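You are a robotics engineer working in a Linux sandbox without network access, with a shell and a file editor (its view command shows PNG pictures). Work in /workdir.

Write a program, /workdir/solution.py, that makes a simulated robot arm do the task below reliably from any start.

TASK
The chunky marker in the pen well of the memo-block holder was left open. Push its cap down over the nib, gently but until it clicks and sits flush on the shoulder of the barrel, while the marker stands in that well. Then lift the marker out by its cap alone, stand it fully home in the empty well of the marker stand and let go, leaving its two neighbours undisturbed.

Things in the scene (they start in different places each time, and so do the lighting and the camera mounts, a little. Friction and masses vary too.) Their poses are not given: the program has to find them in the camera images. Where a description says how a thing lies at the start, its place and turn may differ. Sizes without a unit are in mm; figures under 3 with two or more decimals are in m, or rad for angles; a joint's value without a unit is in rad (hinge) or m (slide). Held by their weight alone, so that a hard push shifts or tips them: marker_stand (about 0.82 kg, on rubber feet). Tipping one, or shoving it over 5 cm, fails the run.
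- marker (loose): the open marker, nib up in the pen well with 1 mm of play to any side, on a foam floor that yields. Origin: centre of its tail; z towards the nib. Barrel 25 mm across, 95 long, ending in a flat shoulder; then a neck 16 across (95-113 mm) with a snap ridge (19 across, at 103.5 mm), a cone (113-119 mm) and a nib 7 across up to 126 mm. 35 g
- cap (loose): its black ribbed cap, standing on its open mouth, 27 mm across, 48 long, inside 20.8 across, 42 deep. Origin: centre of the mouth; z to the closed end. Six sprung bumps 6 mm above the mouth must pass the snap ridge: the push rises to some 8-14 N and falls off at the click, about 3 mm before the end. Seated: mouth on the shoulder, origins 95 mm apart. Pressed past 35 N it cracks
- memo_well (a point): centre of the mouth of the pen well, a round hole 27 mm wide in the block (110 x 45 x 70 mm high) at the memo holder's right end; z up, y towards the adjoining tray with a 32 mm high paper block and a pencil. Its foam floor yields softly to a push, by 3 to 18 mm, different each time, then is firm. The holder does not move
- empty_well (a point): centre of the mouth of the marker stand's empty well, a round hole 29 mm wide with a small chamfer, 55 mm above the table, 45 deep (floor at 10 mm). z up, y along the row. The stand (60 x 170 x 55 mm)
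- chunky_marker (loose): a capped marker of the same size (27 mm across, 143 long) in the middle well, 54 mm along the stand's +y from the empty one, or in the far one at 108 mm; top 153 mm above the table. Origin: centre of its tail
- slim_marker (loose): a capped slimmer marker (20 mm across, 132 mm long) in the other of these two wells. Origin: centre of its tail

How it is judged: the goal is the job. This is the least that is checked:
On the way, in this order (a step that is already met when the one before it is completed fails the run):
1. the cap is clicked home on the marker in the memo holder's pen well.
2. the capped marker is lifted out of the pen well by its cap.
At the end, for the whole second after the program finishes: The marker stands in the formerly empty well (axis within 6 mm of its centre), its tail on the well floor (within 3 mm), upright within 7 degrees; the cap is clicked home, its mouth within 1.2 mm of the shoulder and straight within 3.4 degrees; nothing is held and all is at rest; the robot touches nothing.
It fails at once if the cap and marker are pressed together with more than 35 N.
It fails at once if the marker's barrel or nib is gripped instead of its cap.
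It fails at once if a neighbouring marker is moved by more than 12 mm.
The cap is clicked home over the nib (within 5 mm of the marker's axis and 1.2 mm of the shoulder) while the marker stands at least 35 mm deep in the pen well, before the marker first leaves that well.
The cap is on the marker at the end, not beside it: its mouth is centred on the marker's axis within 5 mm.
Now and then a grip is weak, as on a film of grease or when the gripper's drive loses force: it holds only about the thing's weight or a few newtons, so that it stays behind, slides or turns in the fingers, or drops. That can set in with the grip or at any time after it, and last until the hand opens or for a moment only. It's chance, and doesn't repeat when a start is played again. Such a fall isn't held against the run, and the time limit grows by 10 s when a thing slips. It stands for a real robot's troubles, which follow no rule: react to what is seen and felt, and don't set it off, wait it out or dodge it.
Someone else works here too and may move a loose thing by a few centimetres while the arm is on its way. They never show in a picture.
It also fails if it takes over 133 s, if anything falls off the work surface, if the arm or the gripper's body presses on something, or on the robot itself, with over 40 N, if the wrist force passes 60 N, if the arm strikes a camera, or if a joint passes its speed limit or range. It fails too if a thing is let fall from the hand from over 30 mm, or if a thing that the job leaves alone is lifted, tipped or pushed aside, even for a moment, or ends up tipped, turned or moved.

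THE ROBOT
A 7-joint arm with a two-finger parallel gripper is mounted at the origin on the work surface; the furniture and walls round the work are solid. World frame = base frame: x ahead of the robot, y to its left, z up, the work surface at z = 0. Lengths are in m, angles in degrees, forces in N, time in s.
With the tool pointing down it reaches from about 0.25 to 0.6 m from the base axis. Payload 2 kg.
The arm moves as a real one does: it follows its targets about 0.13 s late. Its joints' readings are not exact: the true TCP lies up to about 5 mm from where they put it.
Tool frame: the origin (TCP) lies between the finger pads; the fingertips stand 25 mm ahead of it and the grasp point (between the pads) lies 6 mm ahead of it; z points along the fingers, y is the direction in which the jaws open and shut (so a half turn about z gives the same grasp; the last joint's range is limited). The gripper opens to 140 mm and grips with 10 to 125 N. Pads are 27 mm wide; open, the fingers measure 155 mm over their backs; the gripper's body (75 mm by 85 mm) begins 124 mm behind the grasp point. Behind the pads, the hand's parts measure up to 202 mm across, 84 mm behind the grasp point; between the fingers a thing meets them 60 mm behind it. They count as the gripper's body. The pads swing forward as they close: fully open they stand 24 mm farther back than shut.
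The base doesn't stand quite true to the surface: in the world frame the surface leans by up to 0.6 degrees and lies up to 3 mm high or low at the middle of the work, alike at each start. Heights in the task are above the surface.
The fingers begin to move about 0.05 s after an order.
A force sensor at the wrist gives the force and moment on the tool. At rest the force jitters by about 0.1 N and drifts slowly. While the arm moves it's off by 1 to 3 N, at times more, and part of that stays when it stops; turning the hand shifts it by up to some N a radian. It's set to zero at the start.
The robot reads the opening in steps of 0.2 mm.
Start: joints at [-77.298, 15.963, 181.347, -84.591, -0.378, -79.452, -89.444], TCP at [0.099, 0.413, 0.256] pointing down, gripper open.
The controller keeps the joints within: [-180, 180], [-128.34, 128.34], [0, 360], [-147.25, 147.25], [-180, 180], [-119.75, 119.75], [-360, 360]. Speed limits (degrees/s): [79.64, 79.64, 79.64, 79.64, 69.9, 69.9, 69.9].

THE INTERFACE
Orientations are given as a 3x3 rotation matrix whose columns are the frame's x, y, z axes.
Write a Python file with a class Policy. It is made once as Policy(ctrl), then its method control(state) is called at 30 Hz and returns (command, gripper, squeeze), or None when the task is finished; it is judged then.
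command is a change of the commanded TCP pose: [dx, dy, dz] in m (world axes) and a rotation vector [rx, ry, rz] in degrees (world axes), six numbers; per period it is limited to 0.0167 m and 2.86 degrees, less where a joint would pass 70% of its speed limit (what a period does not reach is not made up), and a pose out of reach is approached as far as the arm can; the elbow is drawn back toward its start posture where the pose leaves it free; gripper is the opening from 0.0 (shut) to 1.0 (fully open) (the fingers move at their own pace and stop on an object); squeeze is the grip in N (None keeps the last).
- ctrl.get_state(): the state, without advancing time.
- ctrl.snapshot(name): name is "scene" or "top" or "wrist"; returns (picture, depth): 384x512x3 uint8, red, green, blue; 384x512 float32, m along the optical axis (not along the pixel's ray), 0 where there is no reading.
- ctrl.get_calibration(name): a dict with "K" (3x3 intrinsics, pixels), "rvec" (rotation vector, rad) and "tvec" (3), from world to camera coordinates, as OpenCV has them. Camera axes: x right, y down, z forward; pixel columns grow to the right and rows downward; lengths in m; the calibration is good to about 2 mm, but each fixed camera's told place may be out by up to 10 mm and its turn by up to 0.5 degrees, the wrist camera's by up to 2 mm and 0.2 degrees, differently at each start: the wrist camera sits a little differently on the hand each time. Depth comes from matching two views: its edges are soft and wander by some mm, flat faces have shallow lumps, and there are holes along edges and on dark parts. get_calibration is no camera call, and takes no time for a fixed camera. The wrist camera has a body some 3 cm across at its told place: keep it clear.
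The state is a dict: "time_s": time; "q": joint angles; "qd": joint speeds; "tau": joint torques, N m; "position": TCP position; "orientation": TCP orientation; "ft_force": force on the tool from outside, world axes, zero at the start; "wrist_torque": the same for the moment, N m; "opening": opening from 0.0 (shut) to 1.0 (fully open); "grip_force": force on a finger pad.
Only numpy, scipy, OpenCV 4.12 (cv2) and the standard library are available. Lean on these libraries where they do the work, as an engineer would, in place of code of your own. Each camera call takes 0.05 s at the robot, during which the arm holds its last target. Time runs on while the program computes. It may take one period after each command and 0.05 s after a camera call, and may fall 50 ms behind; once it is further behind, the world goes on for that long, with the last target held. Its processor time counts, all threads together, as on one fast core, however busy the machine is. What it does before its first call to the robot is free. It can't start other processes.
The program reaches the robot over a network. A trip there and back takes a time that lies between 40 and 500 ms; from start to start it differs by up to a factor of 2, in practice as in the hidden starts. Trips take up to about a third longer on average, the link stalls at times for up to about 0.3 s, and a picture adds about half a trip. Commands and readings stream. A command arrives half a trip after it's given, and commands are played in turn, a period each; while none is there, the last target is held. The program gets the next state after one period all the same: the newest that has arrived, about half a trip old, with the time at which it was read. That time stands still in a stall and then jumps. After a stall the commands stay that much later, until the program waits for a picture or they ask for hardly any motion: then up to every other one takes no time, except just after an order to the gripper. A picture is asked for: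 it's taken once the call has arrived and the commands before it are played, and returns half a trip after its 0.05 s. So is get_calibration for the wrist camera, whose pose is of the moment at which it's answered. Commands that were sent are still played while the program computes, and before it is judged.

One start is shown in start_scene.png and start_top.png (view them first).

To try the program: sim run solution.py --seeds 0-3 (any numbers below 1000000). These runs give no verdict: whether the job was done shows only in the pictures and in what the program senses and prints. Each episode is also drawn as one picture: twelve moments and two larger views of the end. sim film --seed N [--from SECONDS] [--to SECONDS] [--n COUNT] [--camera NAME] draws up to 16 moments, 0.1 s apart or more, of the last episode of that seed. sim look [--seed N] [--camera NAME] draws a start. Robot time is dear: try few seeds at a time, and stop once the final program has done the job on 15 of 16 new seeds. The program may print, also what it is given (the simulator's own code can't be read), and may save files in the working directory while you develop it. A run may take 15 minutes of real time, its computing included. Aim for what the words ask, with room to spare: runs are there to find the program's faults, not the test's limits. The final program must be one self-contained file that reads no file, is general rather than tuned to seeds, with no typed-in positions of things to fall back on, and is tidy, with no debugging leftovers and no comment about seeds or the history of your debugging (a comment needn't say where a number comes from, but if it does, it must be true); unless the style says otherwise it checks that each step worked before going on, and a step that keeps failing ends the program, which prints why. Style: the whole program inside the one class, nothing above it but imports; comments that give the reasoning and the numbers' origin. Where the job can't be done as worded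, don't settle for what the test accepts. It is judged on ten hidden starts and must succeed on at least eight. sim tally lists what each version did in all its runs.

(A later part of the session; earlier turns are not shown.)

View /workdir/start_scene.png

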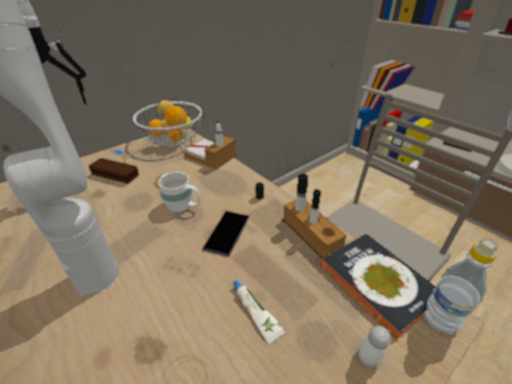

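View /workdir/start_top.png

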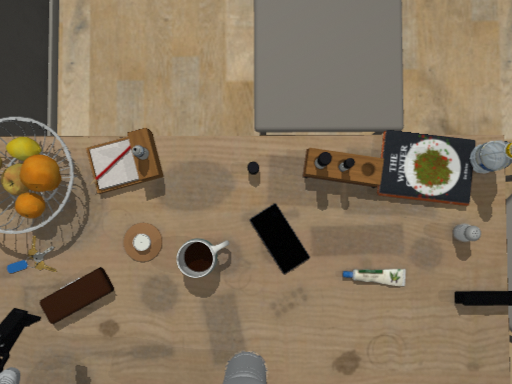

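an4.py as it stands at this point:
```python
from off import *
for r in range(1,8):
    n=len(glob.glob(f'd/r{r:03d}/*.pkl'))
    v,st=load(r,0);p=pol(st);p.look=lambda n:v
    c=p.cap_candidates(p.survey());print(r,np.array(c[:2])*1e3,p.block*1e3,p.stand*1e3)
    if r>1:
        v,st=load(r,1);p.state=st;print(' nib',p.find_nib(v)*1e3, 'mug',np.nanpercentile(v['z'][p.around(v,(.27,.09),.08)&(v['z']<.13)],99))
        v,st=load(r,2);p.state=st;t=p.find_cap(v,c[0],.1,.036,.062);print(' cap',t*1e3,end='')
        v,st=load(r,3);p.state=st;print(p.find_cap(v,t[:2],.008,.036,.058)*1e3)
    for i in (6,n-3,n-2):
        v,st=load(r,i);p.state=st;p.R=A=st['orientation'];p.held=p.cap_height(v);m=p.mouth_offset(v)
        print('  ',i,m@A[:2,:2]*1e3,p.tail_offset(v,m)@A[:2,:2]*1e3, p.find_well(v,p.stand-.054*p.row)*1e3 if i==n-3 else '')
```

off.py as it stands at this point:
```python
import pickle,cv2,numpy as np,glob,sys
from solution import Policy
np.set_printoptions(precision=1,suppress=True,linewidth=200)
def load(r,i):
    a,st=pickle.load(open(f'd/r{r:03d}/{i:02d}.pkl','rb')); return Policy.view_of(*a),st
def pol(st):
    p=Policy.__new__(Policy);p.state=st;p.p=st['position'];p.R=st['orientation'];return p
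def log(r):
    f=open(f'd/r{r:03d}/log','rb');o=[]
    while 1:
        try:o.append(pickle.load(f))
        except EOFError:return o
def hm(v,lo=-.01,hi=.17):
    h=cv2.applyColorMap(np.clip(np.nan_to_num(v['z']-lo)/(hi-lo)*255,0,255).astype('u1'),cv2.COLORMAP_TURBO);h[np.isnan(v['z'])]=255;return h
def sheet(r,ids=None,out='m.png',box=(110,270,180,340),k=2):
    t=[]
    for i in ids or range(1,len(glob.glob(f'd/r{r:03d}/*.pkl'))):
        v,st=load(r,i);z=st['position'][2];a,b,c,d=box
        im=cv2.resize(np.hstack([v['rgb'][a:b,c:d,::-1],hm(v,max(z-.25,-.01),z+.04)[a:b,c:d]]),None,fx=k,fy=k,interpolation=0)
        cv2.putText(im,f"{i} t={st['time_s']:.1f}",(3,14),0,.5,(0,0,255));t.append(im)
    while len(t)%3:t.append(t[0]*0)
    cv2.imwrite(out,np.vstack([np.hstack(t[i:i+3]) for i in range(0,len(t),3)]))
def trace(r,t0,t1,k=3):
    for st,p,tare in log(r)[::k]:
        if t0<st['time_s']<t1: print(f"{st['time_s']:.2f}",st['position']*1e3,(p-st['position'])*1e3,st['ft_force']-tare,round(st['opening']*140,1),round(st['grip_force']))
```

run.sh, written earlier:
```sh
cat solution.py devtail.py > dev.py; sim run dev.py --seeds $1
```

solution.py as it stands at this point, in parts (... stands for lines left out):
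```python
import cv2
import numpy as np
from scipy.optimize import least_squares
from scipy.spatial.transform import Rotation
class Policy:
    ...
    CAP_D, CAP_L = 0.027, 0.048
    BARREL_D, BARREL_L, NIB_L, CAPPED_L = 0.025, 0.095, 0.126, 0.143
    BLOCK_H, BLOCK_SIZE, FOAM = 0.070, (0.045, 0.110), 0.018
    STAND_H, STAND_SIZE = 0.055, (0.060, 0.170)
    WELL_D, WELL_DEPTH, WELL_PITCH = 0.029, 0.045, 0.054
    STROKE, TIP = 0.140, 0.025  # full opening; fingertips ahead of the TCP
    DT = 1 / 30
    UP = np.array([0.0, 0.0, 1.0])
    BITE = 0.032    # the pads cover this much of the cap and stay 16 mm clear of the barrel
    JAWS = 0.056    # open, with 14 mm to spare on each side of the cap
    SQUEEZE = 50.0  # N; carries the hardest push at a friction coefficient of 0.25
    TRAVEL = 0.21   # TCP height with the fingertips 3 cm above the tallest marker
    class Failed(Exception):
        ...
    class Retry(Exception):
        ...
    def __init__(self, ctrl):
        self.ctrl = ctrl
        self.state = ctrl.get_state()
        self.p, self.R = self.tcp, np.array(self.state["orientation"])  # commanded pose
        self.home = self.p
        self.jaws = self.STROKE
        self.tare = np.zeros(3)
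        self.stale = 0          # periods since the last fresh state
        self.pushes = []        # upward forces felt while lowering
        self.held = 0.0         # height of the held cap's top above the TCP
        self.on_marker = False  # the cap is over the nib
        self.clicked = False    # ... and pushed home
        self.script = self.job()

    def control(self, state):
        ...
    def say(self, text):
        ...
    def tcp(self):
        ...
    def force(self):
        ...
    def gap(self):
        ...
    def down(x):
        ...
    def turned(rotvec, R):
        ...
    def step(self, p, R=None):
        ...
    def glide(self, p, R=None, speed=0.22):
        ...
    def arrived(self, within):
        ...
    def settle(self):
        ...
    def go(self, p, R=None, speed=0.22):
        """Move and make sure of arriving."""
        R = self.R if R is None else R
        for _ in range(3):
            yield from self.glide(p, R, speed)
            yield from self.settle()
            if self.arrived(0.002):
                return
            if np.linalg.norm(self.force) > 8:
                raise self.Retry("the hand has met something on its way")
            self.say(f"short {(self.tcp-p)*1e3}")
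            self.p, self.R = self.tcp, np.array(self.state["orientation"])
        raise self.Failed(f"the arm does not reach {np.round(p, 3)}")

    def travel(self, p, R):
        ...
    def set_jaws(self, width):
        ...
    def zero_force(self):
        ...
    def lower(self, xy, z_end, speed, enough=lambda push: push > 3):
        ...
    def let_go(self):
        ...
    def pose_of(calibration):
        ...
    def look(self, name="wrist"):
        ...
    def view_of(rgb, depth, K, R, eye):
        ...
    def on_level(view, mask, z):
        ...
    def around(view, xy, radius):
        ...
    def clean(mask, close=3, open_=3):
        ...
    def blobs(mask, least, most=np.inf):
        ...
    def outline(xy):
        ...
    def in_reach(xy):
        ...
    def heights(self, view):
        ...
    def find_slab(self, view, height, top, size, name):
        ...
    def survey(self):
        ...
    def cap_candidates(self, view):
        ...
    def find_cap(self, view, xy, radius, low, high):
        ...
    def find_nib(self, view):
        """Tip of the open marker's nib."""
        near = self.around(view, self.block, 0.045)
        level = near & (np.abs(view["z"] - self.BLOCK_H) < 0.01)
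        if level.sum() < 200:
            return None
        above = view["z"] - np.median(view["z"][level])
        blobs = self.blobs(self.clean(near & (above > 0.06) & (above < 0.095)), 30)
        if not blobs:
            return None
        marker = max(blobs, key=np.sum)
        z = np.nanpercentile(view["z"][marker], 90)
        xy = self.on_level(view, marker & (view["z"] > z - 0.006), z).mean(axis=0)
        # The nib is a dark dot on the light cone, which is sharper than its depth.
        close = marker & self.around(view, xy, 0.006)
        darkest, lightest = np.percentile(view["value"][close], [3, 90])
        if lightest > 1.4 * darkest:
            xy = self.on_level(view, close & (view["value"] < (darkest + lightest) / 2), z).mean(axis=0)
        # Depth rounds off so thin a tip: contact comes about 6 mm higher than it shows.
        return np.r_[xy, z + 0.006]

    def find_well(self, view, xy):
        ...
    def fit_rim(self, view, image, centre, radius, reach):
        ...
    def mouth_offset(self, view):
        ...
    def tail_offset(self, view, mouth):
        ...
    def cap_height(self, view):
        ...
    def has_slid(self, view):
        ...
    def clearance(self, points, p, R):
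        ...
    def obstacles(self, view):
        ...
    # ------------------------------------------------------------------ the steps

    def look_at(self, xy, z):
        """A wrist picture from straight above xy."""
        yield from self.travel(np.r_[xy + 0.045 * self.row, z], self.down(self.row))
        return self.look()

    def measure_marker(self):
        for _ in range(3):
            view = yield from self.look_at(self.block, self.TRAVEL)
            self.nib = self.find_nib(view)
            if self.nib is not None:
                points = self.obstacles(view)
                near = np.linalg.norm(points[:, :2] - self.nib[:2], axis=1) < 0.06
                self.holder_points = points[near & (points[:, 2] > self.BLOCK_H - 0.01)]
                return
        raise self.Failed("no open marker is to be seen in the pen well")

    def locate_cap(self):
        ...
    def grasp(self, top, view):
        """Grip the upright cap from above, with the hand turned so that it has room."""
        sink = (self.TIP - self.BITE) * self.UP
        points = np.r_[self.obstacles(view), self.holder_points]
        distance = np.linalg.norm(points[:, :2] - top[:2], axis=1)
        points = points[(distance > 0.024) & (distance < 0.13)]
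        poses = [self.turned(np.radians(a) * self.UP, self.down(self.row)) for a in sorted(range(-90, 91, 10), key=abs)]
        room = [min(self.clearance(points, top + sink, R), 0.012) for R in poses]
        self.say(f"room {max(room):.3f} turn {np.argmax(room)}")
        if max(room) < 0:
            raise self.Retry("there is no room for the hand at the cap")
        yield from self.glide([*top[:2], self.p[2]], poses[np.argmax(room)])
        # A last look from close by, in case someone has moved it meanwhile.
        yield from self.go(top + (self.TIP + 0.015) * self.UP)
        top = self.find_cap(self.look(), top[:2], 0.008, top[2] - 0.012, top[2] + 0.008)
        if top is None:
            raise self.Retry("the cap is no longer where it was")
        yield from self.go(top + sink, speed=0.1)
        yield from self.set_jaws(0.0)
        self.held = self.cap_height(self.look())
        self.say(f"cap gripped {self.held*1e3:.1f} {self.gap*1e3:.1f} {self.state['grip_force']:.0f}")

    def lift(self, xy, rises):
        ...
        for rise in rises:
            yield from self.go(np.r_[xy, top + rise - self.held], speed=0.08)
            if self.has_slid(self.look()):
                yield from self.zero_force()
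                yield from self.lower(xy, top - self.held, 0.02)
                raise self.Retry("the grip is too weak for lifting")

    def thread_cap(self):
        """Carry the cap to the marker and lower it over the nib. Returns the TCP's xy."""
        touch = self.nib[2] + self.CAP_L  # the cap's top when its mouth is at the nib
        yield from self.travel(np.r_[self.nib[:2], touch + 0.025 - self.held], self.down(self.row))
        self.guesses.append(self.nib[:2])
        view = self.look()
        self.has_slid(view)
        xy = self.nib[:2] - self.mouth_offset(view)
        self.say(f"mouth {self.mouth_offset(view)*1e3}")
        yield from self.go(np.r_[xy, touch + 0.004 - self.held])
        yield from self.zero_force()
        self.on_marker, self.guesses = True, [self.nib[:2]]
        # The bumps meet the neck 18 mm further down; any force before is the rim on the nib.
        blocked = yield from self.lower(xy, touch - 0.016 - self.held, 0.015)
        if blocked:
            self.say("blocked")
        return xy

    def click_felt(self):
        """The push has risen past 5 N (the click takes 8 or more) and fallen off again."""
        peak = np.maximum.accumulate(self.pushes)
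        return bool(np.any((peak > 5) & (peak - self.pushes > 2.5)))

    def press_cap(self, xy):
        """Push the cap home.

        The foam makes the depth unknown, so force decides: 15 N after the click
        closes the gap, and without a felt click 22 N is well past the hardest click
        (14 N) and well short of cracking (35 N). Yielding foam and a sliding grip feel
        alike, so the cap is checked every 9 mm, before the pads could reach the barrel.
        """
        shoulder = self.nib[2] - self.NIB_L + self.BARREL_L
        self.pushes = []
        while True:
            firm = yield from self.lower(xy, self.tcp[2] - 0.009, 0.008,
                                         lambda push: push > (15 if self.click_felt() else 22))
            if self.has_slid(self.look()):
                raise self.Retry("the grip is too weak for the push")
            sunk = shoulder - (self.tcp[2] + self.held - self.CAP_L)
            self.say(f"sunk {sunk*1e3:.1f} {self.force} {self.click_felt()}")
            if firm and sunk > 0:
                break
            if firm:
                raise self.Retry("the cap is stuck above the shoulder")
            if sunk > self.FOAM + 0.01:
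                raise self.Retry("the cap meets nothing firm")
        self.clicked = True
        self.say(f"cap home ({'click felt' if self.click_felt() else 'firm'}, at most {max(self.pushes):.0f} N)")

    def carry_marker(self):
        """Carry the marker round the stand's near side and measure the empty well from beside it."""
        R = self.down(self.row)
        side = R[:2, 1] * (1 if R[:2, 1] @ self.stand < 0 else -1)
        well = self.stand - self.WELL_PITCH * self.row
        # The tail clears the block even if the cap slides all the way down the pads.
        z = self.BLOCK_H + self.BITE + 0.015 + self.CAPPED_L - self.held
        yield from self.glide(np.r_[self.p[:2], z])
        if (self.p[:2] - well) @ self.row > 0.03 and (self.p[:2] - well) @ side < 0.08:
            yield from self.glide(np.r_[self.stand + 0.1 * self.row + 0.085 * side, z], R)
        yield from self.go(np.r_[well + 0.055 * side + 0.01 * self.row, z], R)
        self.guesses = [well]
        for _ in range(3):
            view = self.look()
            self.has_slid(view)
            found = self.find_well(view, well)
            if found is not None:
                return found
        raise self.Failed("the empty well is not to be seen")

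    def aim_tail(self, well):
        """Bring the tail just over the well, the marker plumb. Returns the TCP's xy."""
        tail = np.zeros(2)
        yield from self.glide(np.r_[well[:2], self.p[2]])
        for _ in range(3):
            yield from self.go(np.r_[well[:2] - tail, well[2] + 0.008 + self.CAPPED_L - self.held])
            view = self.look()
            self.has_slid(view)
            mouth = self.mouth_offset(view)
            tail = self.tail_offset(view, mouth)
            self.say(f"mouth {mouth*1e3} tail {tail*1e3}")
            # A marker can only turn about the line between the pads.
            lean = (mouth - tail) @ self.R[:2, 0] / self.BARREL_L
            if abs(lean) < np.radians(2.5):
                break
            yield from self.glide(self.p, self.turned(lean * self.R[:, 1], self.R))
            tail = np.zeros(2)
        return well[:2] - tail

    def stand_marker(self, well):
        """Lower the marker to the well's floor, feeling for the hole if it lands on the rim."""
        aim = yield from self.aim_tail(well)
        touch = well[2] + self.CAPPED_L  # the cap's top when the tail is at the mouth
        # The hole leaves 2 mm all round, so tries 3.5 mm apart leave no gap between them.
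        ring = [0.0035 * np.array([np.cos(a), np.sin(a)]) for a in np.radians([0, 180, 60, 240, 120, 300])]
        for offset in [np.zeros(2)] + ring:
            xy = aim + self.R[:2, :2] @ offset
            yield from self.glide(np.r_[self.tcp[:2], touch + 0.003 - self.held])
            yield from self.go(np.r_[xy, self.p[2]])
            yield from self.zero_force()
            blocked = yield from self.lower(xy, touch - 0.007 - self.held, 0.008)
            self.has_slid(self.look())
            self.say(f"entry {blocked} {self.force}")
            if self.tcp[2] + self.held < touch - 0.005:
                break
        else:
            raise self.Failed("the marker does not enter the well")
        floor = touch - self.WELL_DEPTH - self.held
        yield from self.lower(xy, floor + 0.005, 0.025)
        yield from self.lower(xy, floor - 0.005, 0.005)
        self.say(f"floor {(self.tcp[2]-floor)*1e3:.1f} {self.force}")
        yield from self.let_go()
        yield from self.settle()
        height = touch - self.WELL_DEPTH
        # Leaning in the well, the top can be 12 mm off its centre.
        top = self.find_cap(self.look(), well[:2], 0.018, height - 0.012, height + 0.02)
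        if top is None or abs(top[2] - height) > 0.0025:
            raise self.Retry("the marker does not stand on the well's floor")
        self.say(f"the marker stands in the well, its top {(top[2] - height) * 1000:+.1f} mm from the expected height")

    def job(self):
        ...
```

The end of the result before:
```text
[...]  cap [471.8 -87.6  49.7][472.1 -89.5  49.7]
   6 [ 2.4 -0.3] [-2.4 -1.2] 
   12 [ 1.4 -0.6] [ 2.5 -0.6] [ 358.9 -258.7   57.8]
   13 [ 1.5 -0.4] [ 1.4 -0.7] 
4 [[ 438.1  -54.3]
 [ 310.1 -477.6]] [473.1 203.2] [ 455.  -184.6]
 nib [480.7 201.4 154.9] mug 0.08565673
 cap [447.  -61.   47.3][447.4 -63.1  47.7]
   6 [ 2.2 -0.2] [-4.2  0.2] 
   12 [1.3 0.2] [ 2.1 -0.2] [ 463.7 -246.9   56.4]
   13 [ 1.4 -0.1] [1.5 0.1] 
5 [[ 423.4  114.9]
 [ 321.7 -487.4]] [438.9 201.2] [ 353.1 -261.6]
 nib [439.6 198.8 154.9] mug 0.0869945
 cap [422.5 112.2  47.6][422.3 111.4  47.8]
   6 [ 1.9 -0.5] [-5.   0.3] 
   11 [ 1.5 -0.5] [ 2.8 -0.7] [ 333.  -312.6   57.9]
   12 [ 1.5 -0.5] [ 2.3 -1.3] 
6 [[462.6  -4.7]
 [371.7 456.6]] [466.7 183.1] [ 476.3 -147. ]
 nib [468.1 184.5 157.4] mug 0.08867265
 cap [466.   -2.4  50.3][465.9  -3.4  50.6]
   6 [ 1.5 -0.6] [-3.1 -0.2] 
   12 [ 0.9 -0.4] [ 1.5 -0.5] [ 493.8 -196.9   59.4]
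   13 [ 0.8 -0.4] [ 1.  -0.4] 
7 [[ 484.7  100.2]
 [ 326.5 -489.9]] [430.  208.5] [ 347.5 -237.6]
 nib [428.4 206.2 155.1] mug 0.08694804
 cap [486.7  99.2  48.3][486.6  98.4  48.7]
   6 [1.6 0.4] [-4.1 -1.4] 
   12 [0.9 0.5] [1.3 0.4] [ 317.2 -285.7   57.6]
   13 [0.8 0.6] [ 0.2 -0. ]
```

```bash
cd /workdir; time sh run.sh 8-15 | grep -v drawn
```

```text
seed 8: ran (58.87 s)
  peaks (forces smoothed over 0.04 s; joint_speed as a share of its limit): {'wrist_N': 16.82, 'joint_speed': 0.54}; upsets: ['cap was moved 16 mm at 7.6 s']
  printed:
    d/r010
       6.6 s  room 0.012 turn 0
       9.5 s  the cap is no longer where it was; trying again
      13.3 s  room 0.012 turn 0
      18.8 s  cap gripped 7.2 24.9 50
      23.6 s  mouth [0.6 1.7]
      29.1 s  sunk -5.6 [-0.1  0.1  0.9] False
      31.6 s  sunk 4.1 [-0.1  0.   2. ] False
      36.0 s  sunk 12.0 [-1.6 -0.2 17.1] True
      36.0 s  cap home (click felt, at most 15 N)
      47.4 s  mouth [0.5 1.2] tail [0.  1.2]
      51.2 s  entry False [ 0.  -0.1  0. ]
      54.3 s  floor 2.1 [-0.5  0.3  3.2]
      57.4 s  the marker stands in the well, its top +1.3 mm from the expected height
      57.4 s  done
seed 9: ran (56.65 s, 0.08 s of it while the program computed)
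  peaks (forces smoothed over 0.04 s; joint_speed as a share of its limit): {'wrist_N': 16.39, 'joint_speed': 0.59}; upsets: ['cap was moved 22 mm at 7.2 s']
  printed:
    d/r008
       6.6 s  room 0.012 turn 0
       9.4 s  the cap is no longer where it was; trying again
      12.9 s  room 0.012 turn 2
      18.3 s  cap gripped 7.1 24.9 49
      23.4 s  mouth [-1.5  1.3]
      28.5 s  sunk -5.7 [-0.1 -0.   1.1] False
      30.9 s  sunk 3.6 [-0.2  0.   5.9] False
      35.0 s  sunk 9.3 [-1.6 -0.2 16.4] True
      35.0 s  cap home (click felt, at most 15 N)
      45.5 s  mouth [-0.9  0.6] tail [-1.3  0.5]
      49.1 s  entry False [-0.  0.  0.]
      52.3 s  floor 1.4 [-0.5  0.1  3.5]
      55.2 s  the marker stands in the well, its top +0.9 mm from the expected height
      55.2 s  done
seed 10: ran (54.29 s)
  peaks (forces smoothed over 0.04 s; joint_speed as a share of its limit): {'wrist_N': 16.57, 'joint_speed': 0.54}
  printed:
    d/r009
       7.6 s  room 0.012 turn 0
      13.6 s  cap gripped 7.3 24.9 50
      19.3 s  mouth [1.6 1.7]
      25.3 s  sunk -5.0 [-0.   0.1  0.8] False
      29.2 s  sunk 3.9 [-1.5 -0.  14.1] True
      30.7 s  sunk 4.2 [-1.6  0.  16.9] True
      30.7 s  cap home (click felt, at most 15 N)
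      42.2 s  mouth [1.6 1. ] tail [1.3 0.5]
      46.2 s  entry False [-0.   0.1  0. ]
      49.6 s  floor 1.4 [-0.4  0.3  3.2]
      52.8 s  the marker stands in the well, its top +0.9 mm from the expected height
      52.8 s  done
seed 11: ran (58.44 s, 0.06 s of it while the program computed)
  peaks (forces smoothed over 0.04 s; joint_speed as a share of its limit): {'wrist_N': 17.73, 'joint_speed': 0.52}
  printed:
    d/r011
       7.6 s  room 0.012 turn 0
      13.7 s  cap gripped 6.7 24.9 49
      19.6 s  mouth [-0.6  2.2]
      25.7 s  sunk -5.7 [ 0.1 -0.   0.8] False
      28.5 s  sunk 3.9 [0.  0.1 1.9] False
      32.6 s  sunk 11.1 [-1.5 -0.2 18. ] True
      32.6 s  cap home (click felt, at most 15 N)
      45.1 s  mouth [-0.7  1.4] tail [-0.6  1.4]
      49.5 s  entry False [-0.1  0.2  0.2]
      53.5 s  floor 0.3 [-0.6  0.5  3.6]
      56.9 s  the marker stands in the well, its top +0.1 mm from the expected height
      56.9 s  done
seed 12: ran (59.11 s, 0.06 s of it while the program computed)
  peaks (forces smoothed over 0.04 s; joint_speed as a share of its limit): {'wrist_N': 17.14, 'joint_speed': 0.52}
  printed:
    d/r012
       7.6 s  room 0.012 turn 0
      13.5 s  cap gripped 7.1 24.9 50
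      19.0 s  mouth [0.4 1.9]
      24.9 s  sunk -5.6 [ 0.1 -0.   1.2] False
      27.6 s  sunk 4.0 [-0.1  0.   2. ] False
      32.0 s  sunk 15.4 [-0.6  0.  10.1] True
      34.3 s  sunk 16.2 [-1.7 -0.4 17.4] True
      34.3 s  cap home (click felt, at most 15 N)
      46.5 s  mouth [0.4 1.3] tail [0.5 1.2]
      50.8 s  entry False [-0.1  0.2 -0.2]
      54.4 s  floor 1.2 [-0.6  0.4  3.1]
      57.6 s  the marker stands in the well, its top +0.6 mm from the expected height
      57.6 s  done
seed 13: ran (54.43 s)
  peaks (forces smoothed over 0.04 s; joint_speed as a share of its limit): {'wrist_N': 16.92, 'joint_speed': 0.6}; upsets: ['cap was moved 32 mm at 5.4 s']
  printed:
    d/r013
       7.1 s  room 0.012 turn 0
      12.8 s  cap gripped 7.2 24.9 50
      18.4 s  mouth [-1.5  1.7]
      24.1 s  sunk -5.7 [-0.1 -0.1  0.7] False
      26.5 s  sunk 4.0 [-0.1  0.   2.2] False
      31.3 s  sunk 11.7 [-1.6 -0.4 17.1] True
      31.3 s  cap home (click felt, at most 15 N)
      42.9 s  mouth [-1.3  1. ] tail [-1.4  0.3]
      46.7 s  entry False [0.2 0.  0.1]
      49.9 s  floor 1.6 [-0.5  0.3  3.2]
      52.9 s  the marker stands in the well, its top +1.0 mm from the expected height
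      52.9 s  done
seed 14: ran (51.61 s)
  peaks (forces smoothed over 0.04 s; joint_speed as a share of its limit): {'wrist_N': 16.4, 'joint_speed': 0.5}
  printed:
    d/r014
       7.4 s  room 0.012 turn 0
      12.9 s  cap gripped 6.9 24.9 50
      18.4 s  mouth [0.7 2.5]
      24.0 s  sunk -5.5 [-0.  -0.   0.6] False
      27.1 s  sunk 4.4 [-0.5  0.2  7.4] True
      29.6 s  sunk 5.6 [-1.6 -0.1 16.7] True
      29.6 s  cap home (click felt, at most 15 N)
      40.1 s  mouth [0.9 1.9] tail [0.5 1.1]
      43.8 s  entry False [-0.  -0.2  0.1]
      47.3 s  floor 0.5 [-0.5  0.2  3.3]
      50.1 s  the marker stands in the well, its top +0.4 mm from the expected height
      50.1 s  done
seed 15: ran (50.98 s, 0.08 s of it while the program computed)
  peaks (forces smoothed over 0.04 s; joint_speed as a share of its limit): {'wrist_N': 16.67, 'joint_speed': 0.63}
  printed:
    d/r015
       6.6 s  room 0.012 turn 0
      12.3 s  cap gripped 6.9 24.6 50
      17.4 s  mouth [1.2 2.3]
      22.7 s  sunk -5.5 [-0.1  0.2  0.7] False
      25.6 s  sunk 3.5 [-0.5  0.1  5.9] True
      28.4 s  sunk 4.9 [-1.6 -0.3 17. ] True
      28.4 s  cap home (click felt, at most 15 N)
      39.4 s  mouth [1.4 1.7] tail [1.  2.1]
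      43.1 s  entry False [0.1 0.2 0.2]
      46.5 s  floor 0.9 [-0.5  0.5  3.4]
      49.5 s  the marker stands in the well, its top +0.6 mm from the expected height
      49.5 s  done
8 run

real	4m12.779s
user	0m0.022s
sys	0m0.020s
```

```bash
cd /workdir; python3 - <<'E'
s=open('solution.py').read()
def rep(a,b):
    global s
    assert s.count(a)==1,a
    s=s.replace(a,b)
def between(a,b,new):
    global s
    i=s.index(a);j=s.index(b,i) if b else len(s)
    s=s[:i]+new+s[j:]
rep('''            self.say(f"short {(self.tcp-p)*1e3}")\n''','')
rep('''        self.say(f"room {max(room):.3f} turn {np.argmax(room)}")\n''','')
rep('''f"cap gripped {self.held*1e3:.1f} {self.gap*1e3:.1f} {self.state['grip_force']:.0f}"''','"cap gripped"')
rep('''            self.say(f"mouth {mouth*1e3} tail {tail*1e3}")\n''','')
rep('''        self.script = self.job()''','''        self.well = None        # the empty well's mouth, once measured
        self.script = self.job()''')
rep('''        blobs = self.blobs(self.clean(near & (above > 0.06) & (above < 0.095)), 30)
        if not blobs:
            return None
        marker = max(blobs, key=np.sum)
''','''        blobs = self.blobs(self.clean(near & (above > 0.03) & (above < 0.095)), 100)
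        if not blobs:
            return None
        marker = max(blobs, key=np.sum)
        marker &= view["z"] > np.nanpercentile(view["z"][marker], 99) - 0.022  # neck, cone and nib
''')
between("    def measure_marker","    def grasp",'''    def measure_marker(self, z):
        for _ in range(3):
            view = yield from self.look_at(self.block, z)
            self.nib = self.find_nib(view)
            if self.nib is not None:
                # The hand may hide the holder when the cap is looked at, so keep its shape.
                points = self.obstacles(view)
                near = np.linalg.norm(points[:, :2] - self.nib[:2], axis=1) < 0.06
                self.holder_points = points[near & (points[:, 2] > self.BLOCK_H - 0.01)]
                return
        raise self.Failed("no open marker is to be seen in the pen well")

    def locate_cap(self):
        """Find the upright cap's top with the wrist camera, first where it was last known."""
        for attempt in range(2):
            if attempt:
                yield from self.travel(self.home, self.down(self.row))
                self.guesses = [xy + self.shift for xy in self.cap_candidates(self.look("top"))[:2]]
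            for xy in self.guesses:
                high = self.clicked or np.linalg.norm(xy - self.nib[:2]) < 0.02
                view = yield from self.look_at(xy, self.TRAVEL + (0.03 if high else 0))
                top = self.find_cap(view, xy, 0.025, self.CAPPED_L - 0.012, self.TRAVEL - 0.005) if high else None
                self.on_marker = top is not None
                if top is None and not self.clicked:
                    top = self.find_cap(view, xy, 0.1, self.CAP_L - 0.012, self.CAP_L + 0.014)
                if top is not None:
                    self.guesses = [top[:2]]
                    return top, view
        raise self.Failed("the cap is not to be found standing anywhere")

''')
between("    def thread_cap","    def click_felt",'''    def thread_cap(self):
        """Carry the cap to the marker and lower it over the nib. Returns the TCP's xy."""
        self.guesses = [self.nib[:2], *self.guesses]
        for _ in range(3):
            touch = self.nib[2] + self.CAP_L  # the cap's top when its mouth is at the nib
            above = touch + 0.025 - self.held
            yield from self.travel(np.r_[self.nib[:2], above], self.down(self.row))
            view = self.look()
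            self.has_slid(view)
            xy = self.nib[:2] - self.mouth_offset(view)
            yield from self.go(np.r_[xy, touch + 0.004 - self.held])
            yield from self.zero_force()
            # The bumps meet the neck 19 mm below the nib; a force before that is a miss.
            if not (yield from self.lower(xy, touch - 0.016 - self.held, 0.015)):
                return xy
            self.say("the cap has missed the nib; measuring again")
            yield from self.measure_marker(above)
        raise self.Failed("the cap does not go over the nib")

''')
rep('''            self.say(f"sunk {sunk*1e3:.1f} {self.force} {self.click_felt()}")\n''','')
rep('''        self.say(f"cap home ({'click felt' if self.click_felt() else 'firm'}, at most {max(self.pushes):.0f} N)")''',
    '''        self.say(f"cap home ({'click felt' if self.click_felt() else 'firm'}), pushed with {self.force[2]:.0f} N")''')
between('''        self.guesses = [well]''',"    def aim_tail",'''        self.guesses = [well]
        for _ in range(3):
            view = self.look()
            self.has_slid(view)
            below = self.tcp[2] + self.held - view["z"]
            barrel = self.around(view, self.tcp, 0.03) & (below > self.CAP_L + 0.01) & (below < self.CAPPED_L)
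            self.well = self.find_well(view, well)
            if self.well is not None and barrel.sum() > 15:
                self.guesses = [self.well[:2]]
                return
        raise self.Failed("the empty well is not to be seen" if self.well is None else "the cap has come off")

''')
rep("def aim_tail(self, well):","def aim_tail(self):")
rep("        tail = np.zeros(2)\n        yield from self.glide(np.r_[well","        well, tail = self.well, np.zeros(2)\n        yield from self.glide(np.r_[well")
between("    def stand_marker",None,'''    def stand_marker(self):
        """Lower the marker to the well's floor, feeling for the hole if it lands on the rim."""
        aim = yield from self.aim_tail()
        touch = self.well[2] + self.CAPPED_L  # the cap's top when the tail is at the mouth
        # The hole leaves 2 mm all round, so tries 3.5 mm apart leave no gap between them.
        ring = [0.0035 * np.array([np.cos(a), np.sin(a)]) for a in np.radians([0, 180, 60, 240, 120, 300])]
        for offset in [np.zeros(2)] + ring:
            xy = aim + self.R[:2, :2] @ offset
            if offset.any():
                self.say("the tail has landed on the rim; trying beside it")
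                yield from self.glide(np.r_[self.tcp[:2], touch + 0.003 - self.held])
            yield from self.go(np.r_[xy, touch + 0.003 - self.held])
            yield from self.zero_force()
            yield from self.lower(xy, touch - 0.007 - self.held, 0.008)
            self.has_slid(self.look())
            if self.tcp[2] + self.held < touch - 0.005:
                break
        else:
            raise self.Failed("the marker does not enter the well")
        home = touch - self.WELL_DEPTH
        for limit in (3, 8):  # N; the second is for a marker that rubs on the wall
            for z, speed in ((home + 0.005, 0.025), (home - 0.004, 0.005)):
                yield from self.lower(xy, z - self.held, speed, lambda push: push > limit)
            self.has_slid(self.look())
            if self.tcp[2] + self.held < home + 0.004:
                return
        raise self.Failed("the marker jams in the well")

    def stands_home(self, top):
        """The cap's top is where that of a fully capped marker on the well's floor must be."""
        if self.well is None:
            return False
        excess = top[2] - (self.well[2] - self.WELL_DEPTH + self.CAPPED_L)
        # Leaning on the well's wall, the top can be 12 mm off the centre.
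        if np.linalg.norm(top[:2] - self.well[:2]) > 0.018 or abs(excess) > 0.0025:
            return False
        self.say(f"the marker stands in the well, its top {excess * 1000:+.1f} mm from the expected height")
        return True

    def job(self):
        calibration = self.ctrl.get_calibration("wrist")
        R, eye = self.pose_of(calibration)
        self.mount = calibration["K"], self.R.T @ R, self.R.T @ (eye - self.p)
        candidates = self.cap_candidates(self.survey())
        self.jaws = self.JAWS
        yield from self.measure_marker(self.TRAVEL)
        # The top camera is out by nearly the same shift everywhere; the nib tells by how much.
        self.shift = self.nib[:2] - self.block
        self.block, self.stand = self.block + self.shift, self.stand + self.shift
        self.guesses = [xy + self.shift for xy in candidates[:2]]
        # Each round begins with a look at the cap and does whatever is still to do.
        for _ in range(7):
            try:
                top, view = yield from self.locate_cap()
                if self.stands_home(top):
                    return
                yield from self.grasp(top, view)
                xy = self.p[:2]
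                if self.on_marker:
                    yield from self.zero_force()
                else:
                    yield from self.lift(xy, [0.015])
                    xy = yield from self.thread_cap()
                if not self.clicked:
                    yield from self.press_cap(xy)
                out = self.BLOCK_H + 0.012 + self.CAPPED_L - self.tcp[2] - self.held  # tail 12 mm over the block
                yield from self.lift(xy, [0.02, out])
                yield from self.carry_marker()
                yield from self.stand_marker()
            except self.Retry as why:
                self.say(f"{why}; trying again")
            yield from self.let_go()
        raise self.Failed("too many tries have gone wrong")
''')
open('solution.py','w').write(s)
E
python3 an4.py | grep nib
cat > inject.py <<'E'

Rec = Policy
class Policy(Rec):
    """loosens the jaws once in each of the named steps, until the hand next opens"""
    loose = False
    def control(s, st):
        r = super().control(st)
        if s.jaws > 0: s.loose = False
        if s.loose is not False and r is not None and st['time_s'] >= s.loose: r = (r[0], 0.0285 / 0.14, r[2])
        return r
    def arm(s, key, delay=0):
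        if key in PLAN: s.loose = s.state['time_s'] + PLAN.pop(key); print('INJECT', key, s.loose)
    def lift(s, xy, rises):
        s.arm('lift%d' % len(rises)); return (yield from super().lift(xy, rises))
    def press_cap(s, xy):
        s.arm('press'); return (yield from super().press_cap(xy))
    def thread_cap(s):
        s.arm('thread'); return (yield from super().thread_cap())
    def carry_marker(s):
        s.arm('carry'); return (yield from super().carry_marker())
    def stand_marker(s):
        s.arm('stand'); return (yield from super().stand_marker())
    def aim_tail(s):
        xy = yield from super().aim_tail()
        return xy + s.R[:2, :2] @ np.array(PLAN.pop('miss', (0, 0)))
E
cat > inj.sh <<'E'
(cat solution.py devtail.py; echo "PLAN=$2"; cat inject.py) > inj$1.py; sim run inj$1.py --seeds $1 | grep -v '^1 run'
E
sh inj.sh 16 "dict(lift1=0,press=2.5,lift2=0.5)"; sh inj.sh 17 "dict(press=6.5,miss=(0.0,0.0048))"
```

```text
 nib [470.7 160.1 155.9] mug 0.086012766
 nib [446.7 189.4 155.4] mug 0.08750406
 nib [480.7 201.4 154.9] mug 0.08565673
 nib [439.6 198.8 154.9] mug 0.0869945
 nib [468.1 184.5 157.4] mug 0.08867265
 nib [428.4 206.2 155.1] mug 0.08694804
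seed 16: ran (107.24 s, 0.09 s of it while the program computed)
  peaks (forces smoothed over 0.04 s; joint_speed as a share of its limit): {'wrist_N': 17.43, 'joint_speed': 0.59}; upsets: ['cap was moved 20 mm at 5.7 s']
  printed:
    d/r016
      13.7 s  cap gripped
    INJECT lift1 13.6917
      15.4 s  the cap has slid -15 mm in the fingers
      15.5 s  the grip is too weak for lifting; trying again
      27.1 s  cap gripped
    INJECT press 38.5583
      41.1 s  the cap has slid +12 mm in the fingers
      41.1 s  the grip is too weak for the push; trying again
      50.0 s  cap gripped
      58.2 s  cap home (click felt), pushed with 17 N
    INJECT lift2 58.7417
      60.0 s  the cap has slid -11 mm in the fingers
      61.2 s  the grip is too weak for lifting; trying again
      70.0 s  cap gripped
      71.9 s  the cap has slid -2 mm in the fingers
      73.6 s  the grip is too weak for lifting; trying again
      82.8 s  cap gripped
     105.7 s  the marker stands in the well, its top +0.5 mm from the expected height
     105.7 s  done
seed 16 drawn, picture: /workdir/pics/film_20_16.png
seed 17: ran (81.15 s)
  peaks (forces smoothed over 0.04 s; joint_speed as a share of its limit): {'wrist_N': 22.98, 'joint_speed': 0.52}
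  printed:
    d/r017
      11.6 s  cap gripped
      16.4 s  the cap has slid -3 mm in the fingers
    INJECT press 25.9333
      27.2 s  the cap has slid +12 mm in the fingers
      27.2 s  the grip is too weak for the push; trying again
      36.0 s  cap gripped
      42.1 s  cap home (firm), pushed with 23 N
      55.2 s  the tail has landed on the rim; trying beside it
      58.2 s  the tail has landed on the rim; trying beside it
      60.8 s  the tail has landed on the rim; trying beside it
      63.3 s  the tail has landed on the rim; trying beside it
      66.0 s  the tail has landed on the rim; trying beside it
      68.6 s  the tail has landed on the rim; trying beside it
      79.7 s  the marker stands in the well, its top +1.0 mm from the expected height
      79.7 s  done
seed 17 drawn, picture: /workdir/pics/film_21_17.png
```

```bash
cd /workdir; python3 -c "
from off import *
for r in (16,17):
  for i in range(1,len(glob.glob(f'd/r{r:03d}/*.pkl'))):
    v,st=load(r,i);p=pol(st)
    if p.gap<.03:
      p.held=p.cap_height(v);print(r,i,round(st['time_s'],1),p.tcp*1e3,round(p.held*1e3,1),p.mouth_offset(v)@p.R[:2,:2]*1e3,round(p.gap*1e3,1),round(st['grip_force'],1))
trace(16,68,73,5);print();trace(17,11,17,6);print();trace(17,35,43,6)
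sheet(16,list(range(20,32)))"
```

View /workdir/m.png

```text
16 4 13.7 [525.7 -83.4  43.8] 7.3 [1.5 0.1] 24.6 49.6
16 5 15.4 [525.5 -83.4  58.8] -8.0 [1.6 0.2] 28.5 0.0
16 8 27.1 [525.9 -83.7  44. ] 7.0 [ 1.7 -0.1] 24.9 49.9
16 9 28.7 [525.6 -83.6  58.9] 7.0 [1.8 0.2] 24.9 49.8
16 10 32.7 [465.1 106.8 223. ] 7.1 [ 2.  -0.2] 24.9 49.7
16 11 38.6 [465.7 104.8 173. ] 7.0 [ 0.7 -2.8] 24.9 49.8
16 12 41.1 [465.4 104.7 163.3] 18.9 [0. 0.] 28.5 0.0
16 15 50.0 [465.5 105.1 174.9] 6.9 [0. 0.] 24.9 50.4
16 16 52.8 [465.6 105.1 165.5] 6.9 [ 0.3 -0.1] 24.9 50.5
16 17 56.0 [465.3 105.  155.2] 7.1 [1.2 0.1] 24.9 51.1
16 18 58.2 [466.3 105.4 153.9] 7.0 [1.  0.4] 24.9 52.0
16 19 60.0 [465.5 105.1 173.9] -4.2 [ 1.  -0.8] 28.5 0.0
16 22 70.0 [465.5 104.9 162.7] 7.0 [ 1.6 -0.1] 26.9 1.3
16 23 71.9 [465.2 104.8 182.4] 5.2 [1.8 0.4] 24.4 53.9
16 26 82.8 [465.7 105.3 162.6] 6.9 [ 1.3 -0.2] 24.6 50.4
16 27 84.6 [465.5 105.3 182.3] 6.8 [1.3 0.2] 24.6 50.3
16 28 86.5 [465.5 105.3 217.9] 6.8 [1.3 0.1] 24.6 50.3
16 29 90.9 [ 357.3 -200.8  252.9] 6.9 [1.4 0.2] 24.6 50.4
16 30 93.7 [ 412.6 -208.5  201.6] 6.9 [ 1.5 -0. ] 24.6 50.4
16 31 97.3 [ 412.8 -210.5  186.2] 6.9 [1.5 0.2] 24.6 50.4
16 32 101.8 [ 413.7 -211.   149.7] 6.8 [1.5 0.4] 24.6 51.3
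17 4 11.6 [421.1 107.2  41.5] 7.2 [2.2 0. ] 24.9 49.4
17 5 13.1 [420.8 107.1  56.4] 7.3 [2.2 0. ] 24.9 49.2
17 6 16.4 [453.2 199.1 221.7] 4.7 [1.8 0. ] 24.4 53.7
17 7 21.7 [452.1 197.9 173.9] 4.8 [0.6 0.5] 24.4 53.7
17 8 23.9 [452.2 198.  164.2] 4.7 [0.7 0.3] 24.4 53.8
17 9 27.2 [449.9 196.8 152.6] 16.4 [3.8 0.6] 28.5 0.0
17 12 36.0 [452.2 197.7 161.9] 7.0 [1.6 0.3] 24.9 50.3
17 13 41.5 [452.3 197.9 153.1] 7.1 [1.9 0.4] 24.9 52.4
17 14 42.1 [452.3 197.9 153.1] 7.1 [1.9 0.3] 24.9 52.4
17 15 43.8 [452.  197.6 172.9] 7.0 [1.6 0.3] 24.9 50.2
17 16 45.8 [452.  197.6 217.7] 6.9 [1.6 0.3] 24.9 50.2
17 17 50.3 [ 309.  -217.4  252.9] 7.0 [1.6 0.3] 24.9 50.2
17 18 52.9 [ 341.2 -263.7  200.4] 7.0 [1.6 0.3] 24.9 50.2
17 19 55.2 [ 345.  -269.6  194.2] 7.0 [1.7 0.7] 24.9 51.4
17 20 58.2 [ 347.4 -267.3  194.2] 7.1 [1.6 0.4] 24.9 51.5
17 21 60.8 [ 342.6 -271.9  194.3] 7.1 [1.6 0.5] 24.9 51.4
17 22 63.3 [ 348.4 -270.6  194.4] 7.1 [1.7 0.5] 24.9 51.5
17 23 66.0 [ 340.5 -268.   189.8] 7.0 [1.6 0.1] 24.9 50.2
17 24 68.6 [ 346.  -273.   194.4] 7.1 [1.6 0.3] 24.9 51.4
17 25 72.3 [ 343.  -265.6  184.8] 6.9 [1.6 0.2] 24.9 50.2
17 26 75.8 [ 343.4 -265.9  149.4] 7.1 [ 1.5 -0. ] 24.9 51.2
68.01 [465.4 106.5 202.7] [ -0.   -1.6 -39.8] [-0.2 -0.1  0.3] 56.1 0
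68.17 [465.4 105.9 188.1] [  0.   -1.  -25.5] [ 0.1 -0.4  0.3] 56.1 0
68.33 [465.3 105.3 173.4] [  0.1  -0.4 -10.8] [-0.2 -0.1  0.1] 56.1 0
68.50 [465.1 104.8 163.7] [ 0.3  0.  -1.1] [ 0.   0.1 -0.7] 56.1 0
68.65 [465.2 104.8 162.4] [0.2 0.1 0.2] [0.  0.1 0. ] 56.1 0
68.85 [465.4 104.9 162.6] [0. 0. 0.] [0.  0.1 0.1] 56.1 0
69.02 [465.4 104.9 162.6] [ 0.  0. -0.] [0.1 0.1 0. ] 50.2 0
69.16 [465.4 104.9 162.7] [-0. -0. -0.] [0.  0.2 0.2] 24.9 50
70.04 [465.5 104.9 162.7] [-0.  -0.  -0.1] [-0.   0.1  0.3] 26.9 1
70.22 [465.5 104.9 162.7] [-0. -0.  0.] [ 0.1  0.1 -0. ] 26.9 1
70.37 [465.5 104.9 162.7] [-0.  -0.   7.5] [-0.1  0.  -0.1] 26.9 1
70.53 [465.5 104.9 162.7] [-0.  -0.  18.6] [ 0.  -0.1 -0.1] 26.9 1
70.69 [465.4 104.9 162.7] [-0. -0. 20.] [0. 0. 0.] 26.9 1
70.88 [465.1 104.8 167.2] [ 0.3  0.1 15.5] [ 0.1  0.  -1.4] 24.4 54
71.03 [465.2 104.8 177.1] [0.2 0.  5.6] [ 0.2 -0.  -0.5] 24.4 54
71.17 [465.5 104.9 182.1] [-0.1 -0.   0.6] [ 0.3 -0.  -0.4] 24.4 54
72.05 [465.2 104.8 182.4] [0.2 0.  0.3] [-0.1 -0.1 -0.8] 24.4 54
72.21 [465.2 104.8 182.4] [ 0.2  0.1 -1.7] [-0.  -0.   0.1] 24.4 54
72.36 [465.2 104.8 182.4] [ 0.2  0.1 -5. ] [-0.  0.  0.] 24.4 54
72.53 [465.2 104.8 182.4] [ 0.3  0.1 -8.4] [-0. -0. -0.] 24.4 54
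72.68 [465.3 104.9 181.6] [ 0.2  0.1 -9.7] [ 0.1 -0.1  0.3] 24.4 54
72.88 [465.3 104.8 178.3] [ 0.2  0.1 -9.4] [-0.2 -0.4  0.3] 24.4 54

11.72 [421.1 107.2  41.5] [-0.3 -0.1  1.7] [-0.  -0.1  1.1] 24.9 49
11.93 [421.1 107.2  41.5] [-0.3 -0.1 14.3] [-0.1 -0.1  1.2] 24.9 49
12.09 [421.1 107.2  41.6] [-0.2 -0.1 14.9] [ 0.3 -0.2 -0.5] 24.9 49
12.32 [420.6 107.1  51.1] [0.3 0.1 5.4] [0.5 0.1 0.1] 24.9 49
13.15 [420.8 107.1  56.4] [0.1 0.  0.1] [ 0.   0.  -0.3] 24.9 49
13.34 [420.8 107.1  56.4] [0.1 0.  7.4] [ 0.1  0.  -0.4] 24.9 49
13.55 [420.8 107.1  56.4] [ 0.1  0.  39.8] [-0.   0.1 -0.4] 24.9 49
13.74 [420.5 107.1  58.8] [ 0.3  0.1 80.4] [ 0.1  0.2 -1. ] 24.9 49
13.94 [420.2 107.   79.6] [  0.7   0.2 102.6] [ 0.  -0.1 -1.5] 24.9 49
14.15 [420.6 107.1 116.7] [ 0.3  0.1 97.9] [ 0.1  0.  -0.7] 24.9 49
14.32 [420.9 107.2 154.3] [-0.1 -0.  67.5] [-0.2  0.1 -0.6] 24.9 49
14.52 [421.3 107.2 193.6] [ 0.8  3.2 28.2] [ 0.7 -0.4  0.3] 24.9 49
14.72 [421.3 107.2 218. ] [10.  29.7  3.8] [-0.2  0.5  0.7] 24.9 49
14.95 [421.3 107.9 222. ] [23.6 67.5 -0.2] [-0.4 -0.5 -0.5] 24.9 49
15.14 [424.8 118.2 221.9] [27.8 79.2 -0. ] [ 0.5  0.7 -0.2] 24.9 49
15.32 [431.6 136.2 222. ] [21.7 62.9 -0.1] [-0.7 -1.1 -0.6] 24.6 44
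15.54 [446.1 178.3 221.9] [ 7.2 20.9 -0. ] [ 0.2  1.  -0.2] 24.4 54
15.75 [452.5 198.2 221.5] [0.8 0.9 0.3] [0.3 1.  0. ] 24.4 54
16.54 [453.2 199.1 221.7] [-0.3 -0.3 -4.6] [ 0.   0.1 -0.1] 24.4 54
16.74 [453.2 199.1 221.7] [ -1.2  -1.2 -18.1] [ 0.   0.1 -0. ] 24.4 54
16.93 [453.2 199.  220.9] [ -1.3  -1.2 -17.5] [0.3 0.2 0.7] 24.4 54

35.14 [452.2 197.7 161.9] [0. 0. 0.] [0.1 0.  0.5] 56.1 0
35.36 [452.2 197.7 161.9] [-0.  0. -0.] [ 0.1 -0.   0.7] 24.9 50
36.17 [452.2 197.7 161.9] [-0.  0. -0.] [-0.  -0.   0.6] 24.9 50
36.34 [452.2 197.7 161.9] [-0.   0.  -1.1] [0.1 0.  0. ] 24.9 50
36.56 [452.2 197.7 161.9] [-0.   0.  -2.7] [0. 0. 0.] 24.9 50
36.77 [452.2 197.7 161.5] [-0.  -0.  -3.8] [ 0.1 -0.   0.3] 24.9 50
36.97 [452.2 197.7 160.1] [-0.1 -0.  -3.9] [-0.4  0.1  0.7] 24.9 50
37.13 [452.3 197.7 158.9] [-0.1 -0.1 -4.1] [-0.1 -0.1  1.1] 24.9 50
37.33 [452.3 197.8 157.9] [-0.2 -0.1 -4.5] [-0.   0.   1.6] 24.9 50
37.58 [452.4 197.8 156.2] [-0.3 -0.1 -4. ] [-0.1  0.1  2. ] 24.9 50
37.76 [452.6 197.9 155.6] [-0.6 -0.3 -4.5] [-0.5 -0.1  4.6] 24.9 51
37.96 [453.  198.1 155.3] [-1.1 -0.6 -4.9] [-1.  -0.3  7.5] 24.9 51
38.17 [453.5 198.3 154.9] [-1.8 -0.9 -5.2] [-1.1 -0.2 10. ] 24.9 51
38.38 [453.6 198.4 154.7] [-2.4 -1.2 -5.5] [-1.2 -0.3 11.4] 24.9 51
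38.55 [453.7 198.5 154.6] [-2.9 -1.4 -5.9] [-1.3 -0.3 12.4] 24.9 51
38.77 [453.6 198.4 154.5] [-3.2 -1.5 -6.3] [-1.3 -0.3 13.3] 24.9 52
38.97 [453.5 198.4 154.4] [-3.4 -1.6 -6.6] [-1.5 -0.4 14.3] 24.9 52
39.17 [453.3 198.3 154.2] [-3.6 -1.7 -6.9] [-1.3 -0.3 15.2] 24.9 52
39.36 [453.1 198.2 154.1] [-3.8 -1.8 -7.2] [-1.3 -0.3 15.9] 24.9 52
39.49 [453.  198.1 154. ] [-3.9 -1.9 -7.5] [-1.2 -0.3 16.5] 24.9 52
39.77 [452.7 198.  153.9] [-3.9 -1.9 -7.7] [-1.1 -0.3 17.6] 24.9 52
39.95 [452.6 198.  153.8] [-4.  -1.9 -8.1] [-1.2 -0.3 17.8] 24.9 52
40.17 [452.5 198.  153.7] [-4.1 -2.  -8.4] [-1.2 -0.2 18.7] 24.9 52
40.37 [452.5 197.9 153.6] [-4.2 -2.  -8.7] [-1.4 -0.4 19.4] 24.9 52
40.52 [452.4 197.9 153.5] [-4.4 -2.1 -9. ] [-1.3 -0.4 20.1] 24.9 52
40.77 [452.4 197.9 153.4] [-4.5 -2.2 -9.3] [-1.5 -0.3 20.9] 24.9 52
42.27 [452.3 197.9 153.1] [-3.6 -1.8 -2.9] [-1.7 -0.4 22.7] 24.9 52
42.50 [452.3 197.9 153.1] [-1.4 -0.8 11.5] [-1.6 -0.3 22.8] 24.9 52
42.65 [452.2 197.8 153.5] [ 0.  -0.1 19.6] [-1.2 -0.2 18. ] 24.9 52
42.85 [450.7 197.  156.8] [ 1.5  0.7 16.4] [0.2 0.1 0.8] 24.9 50
```

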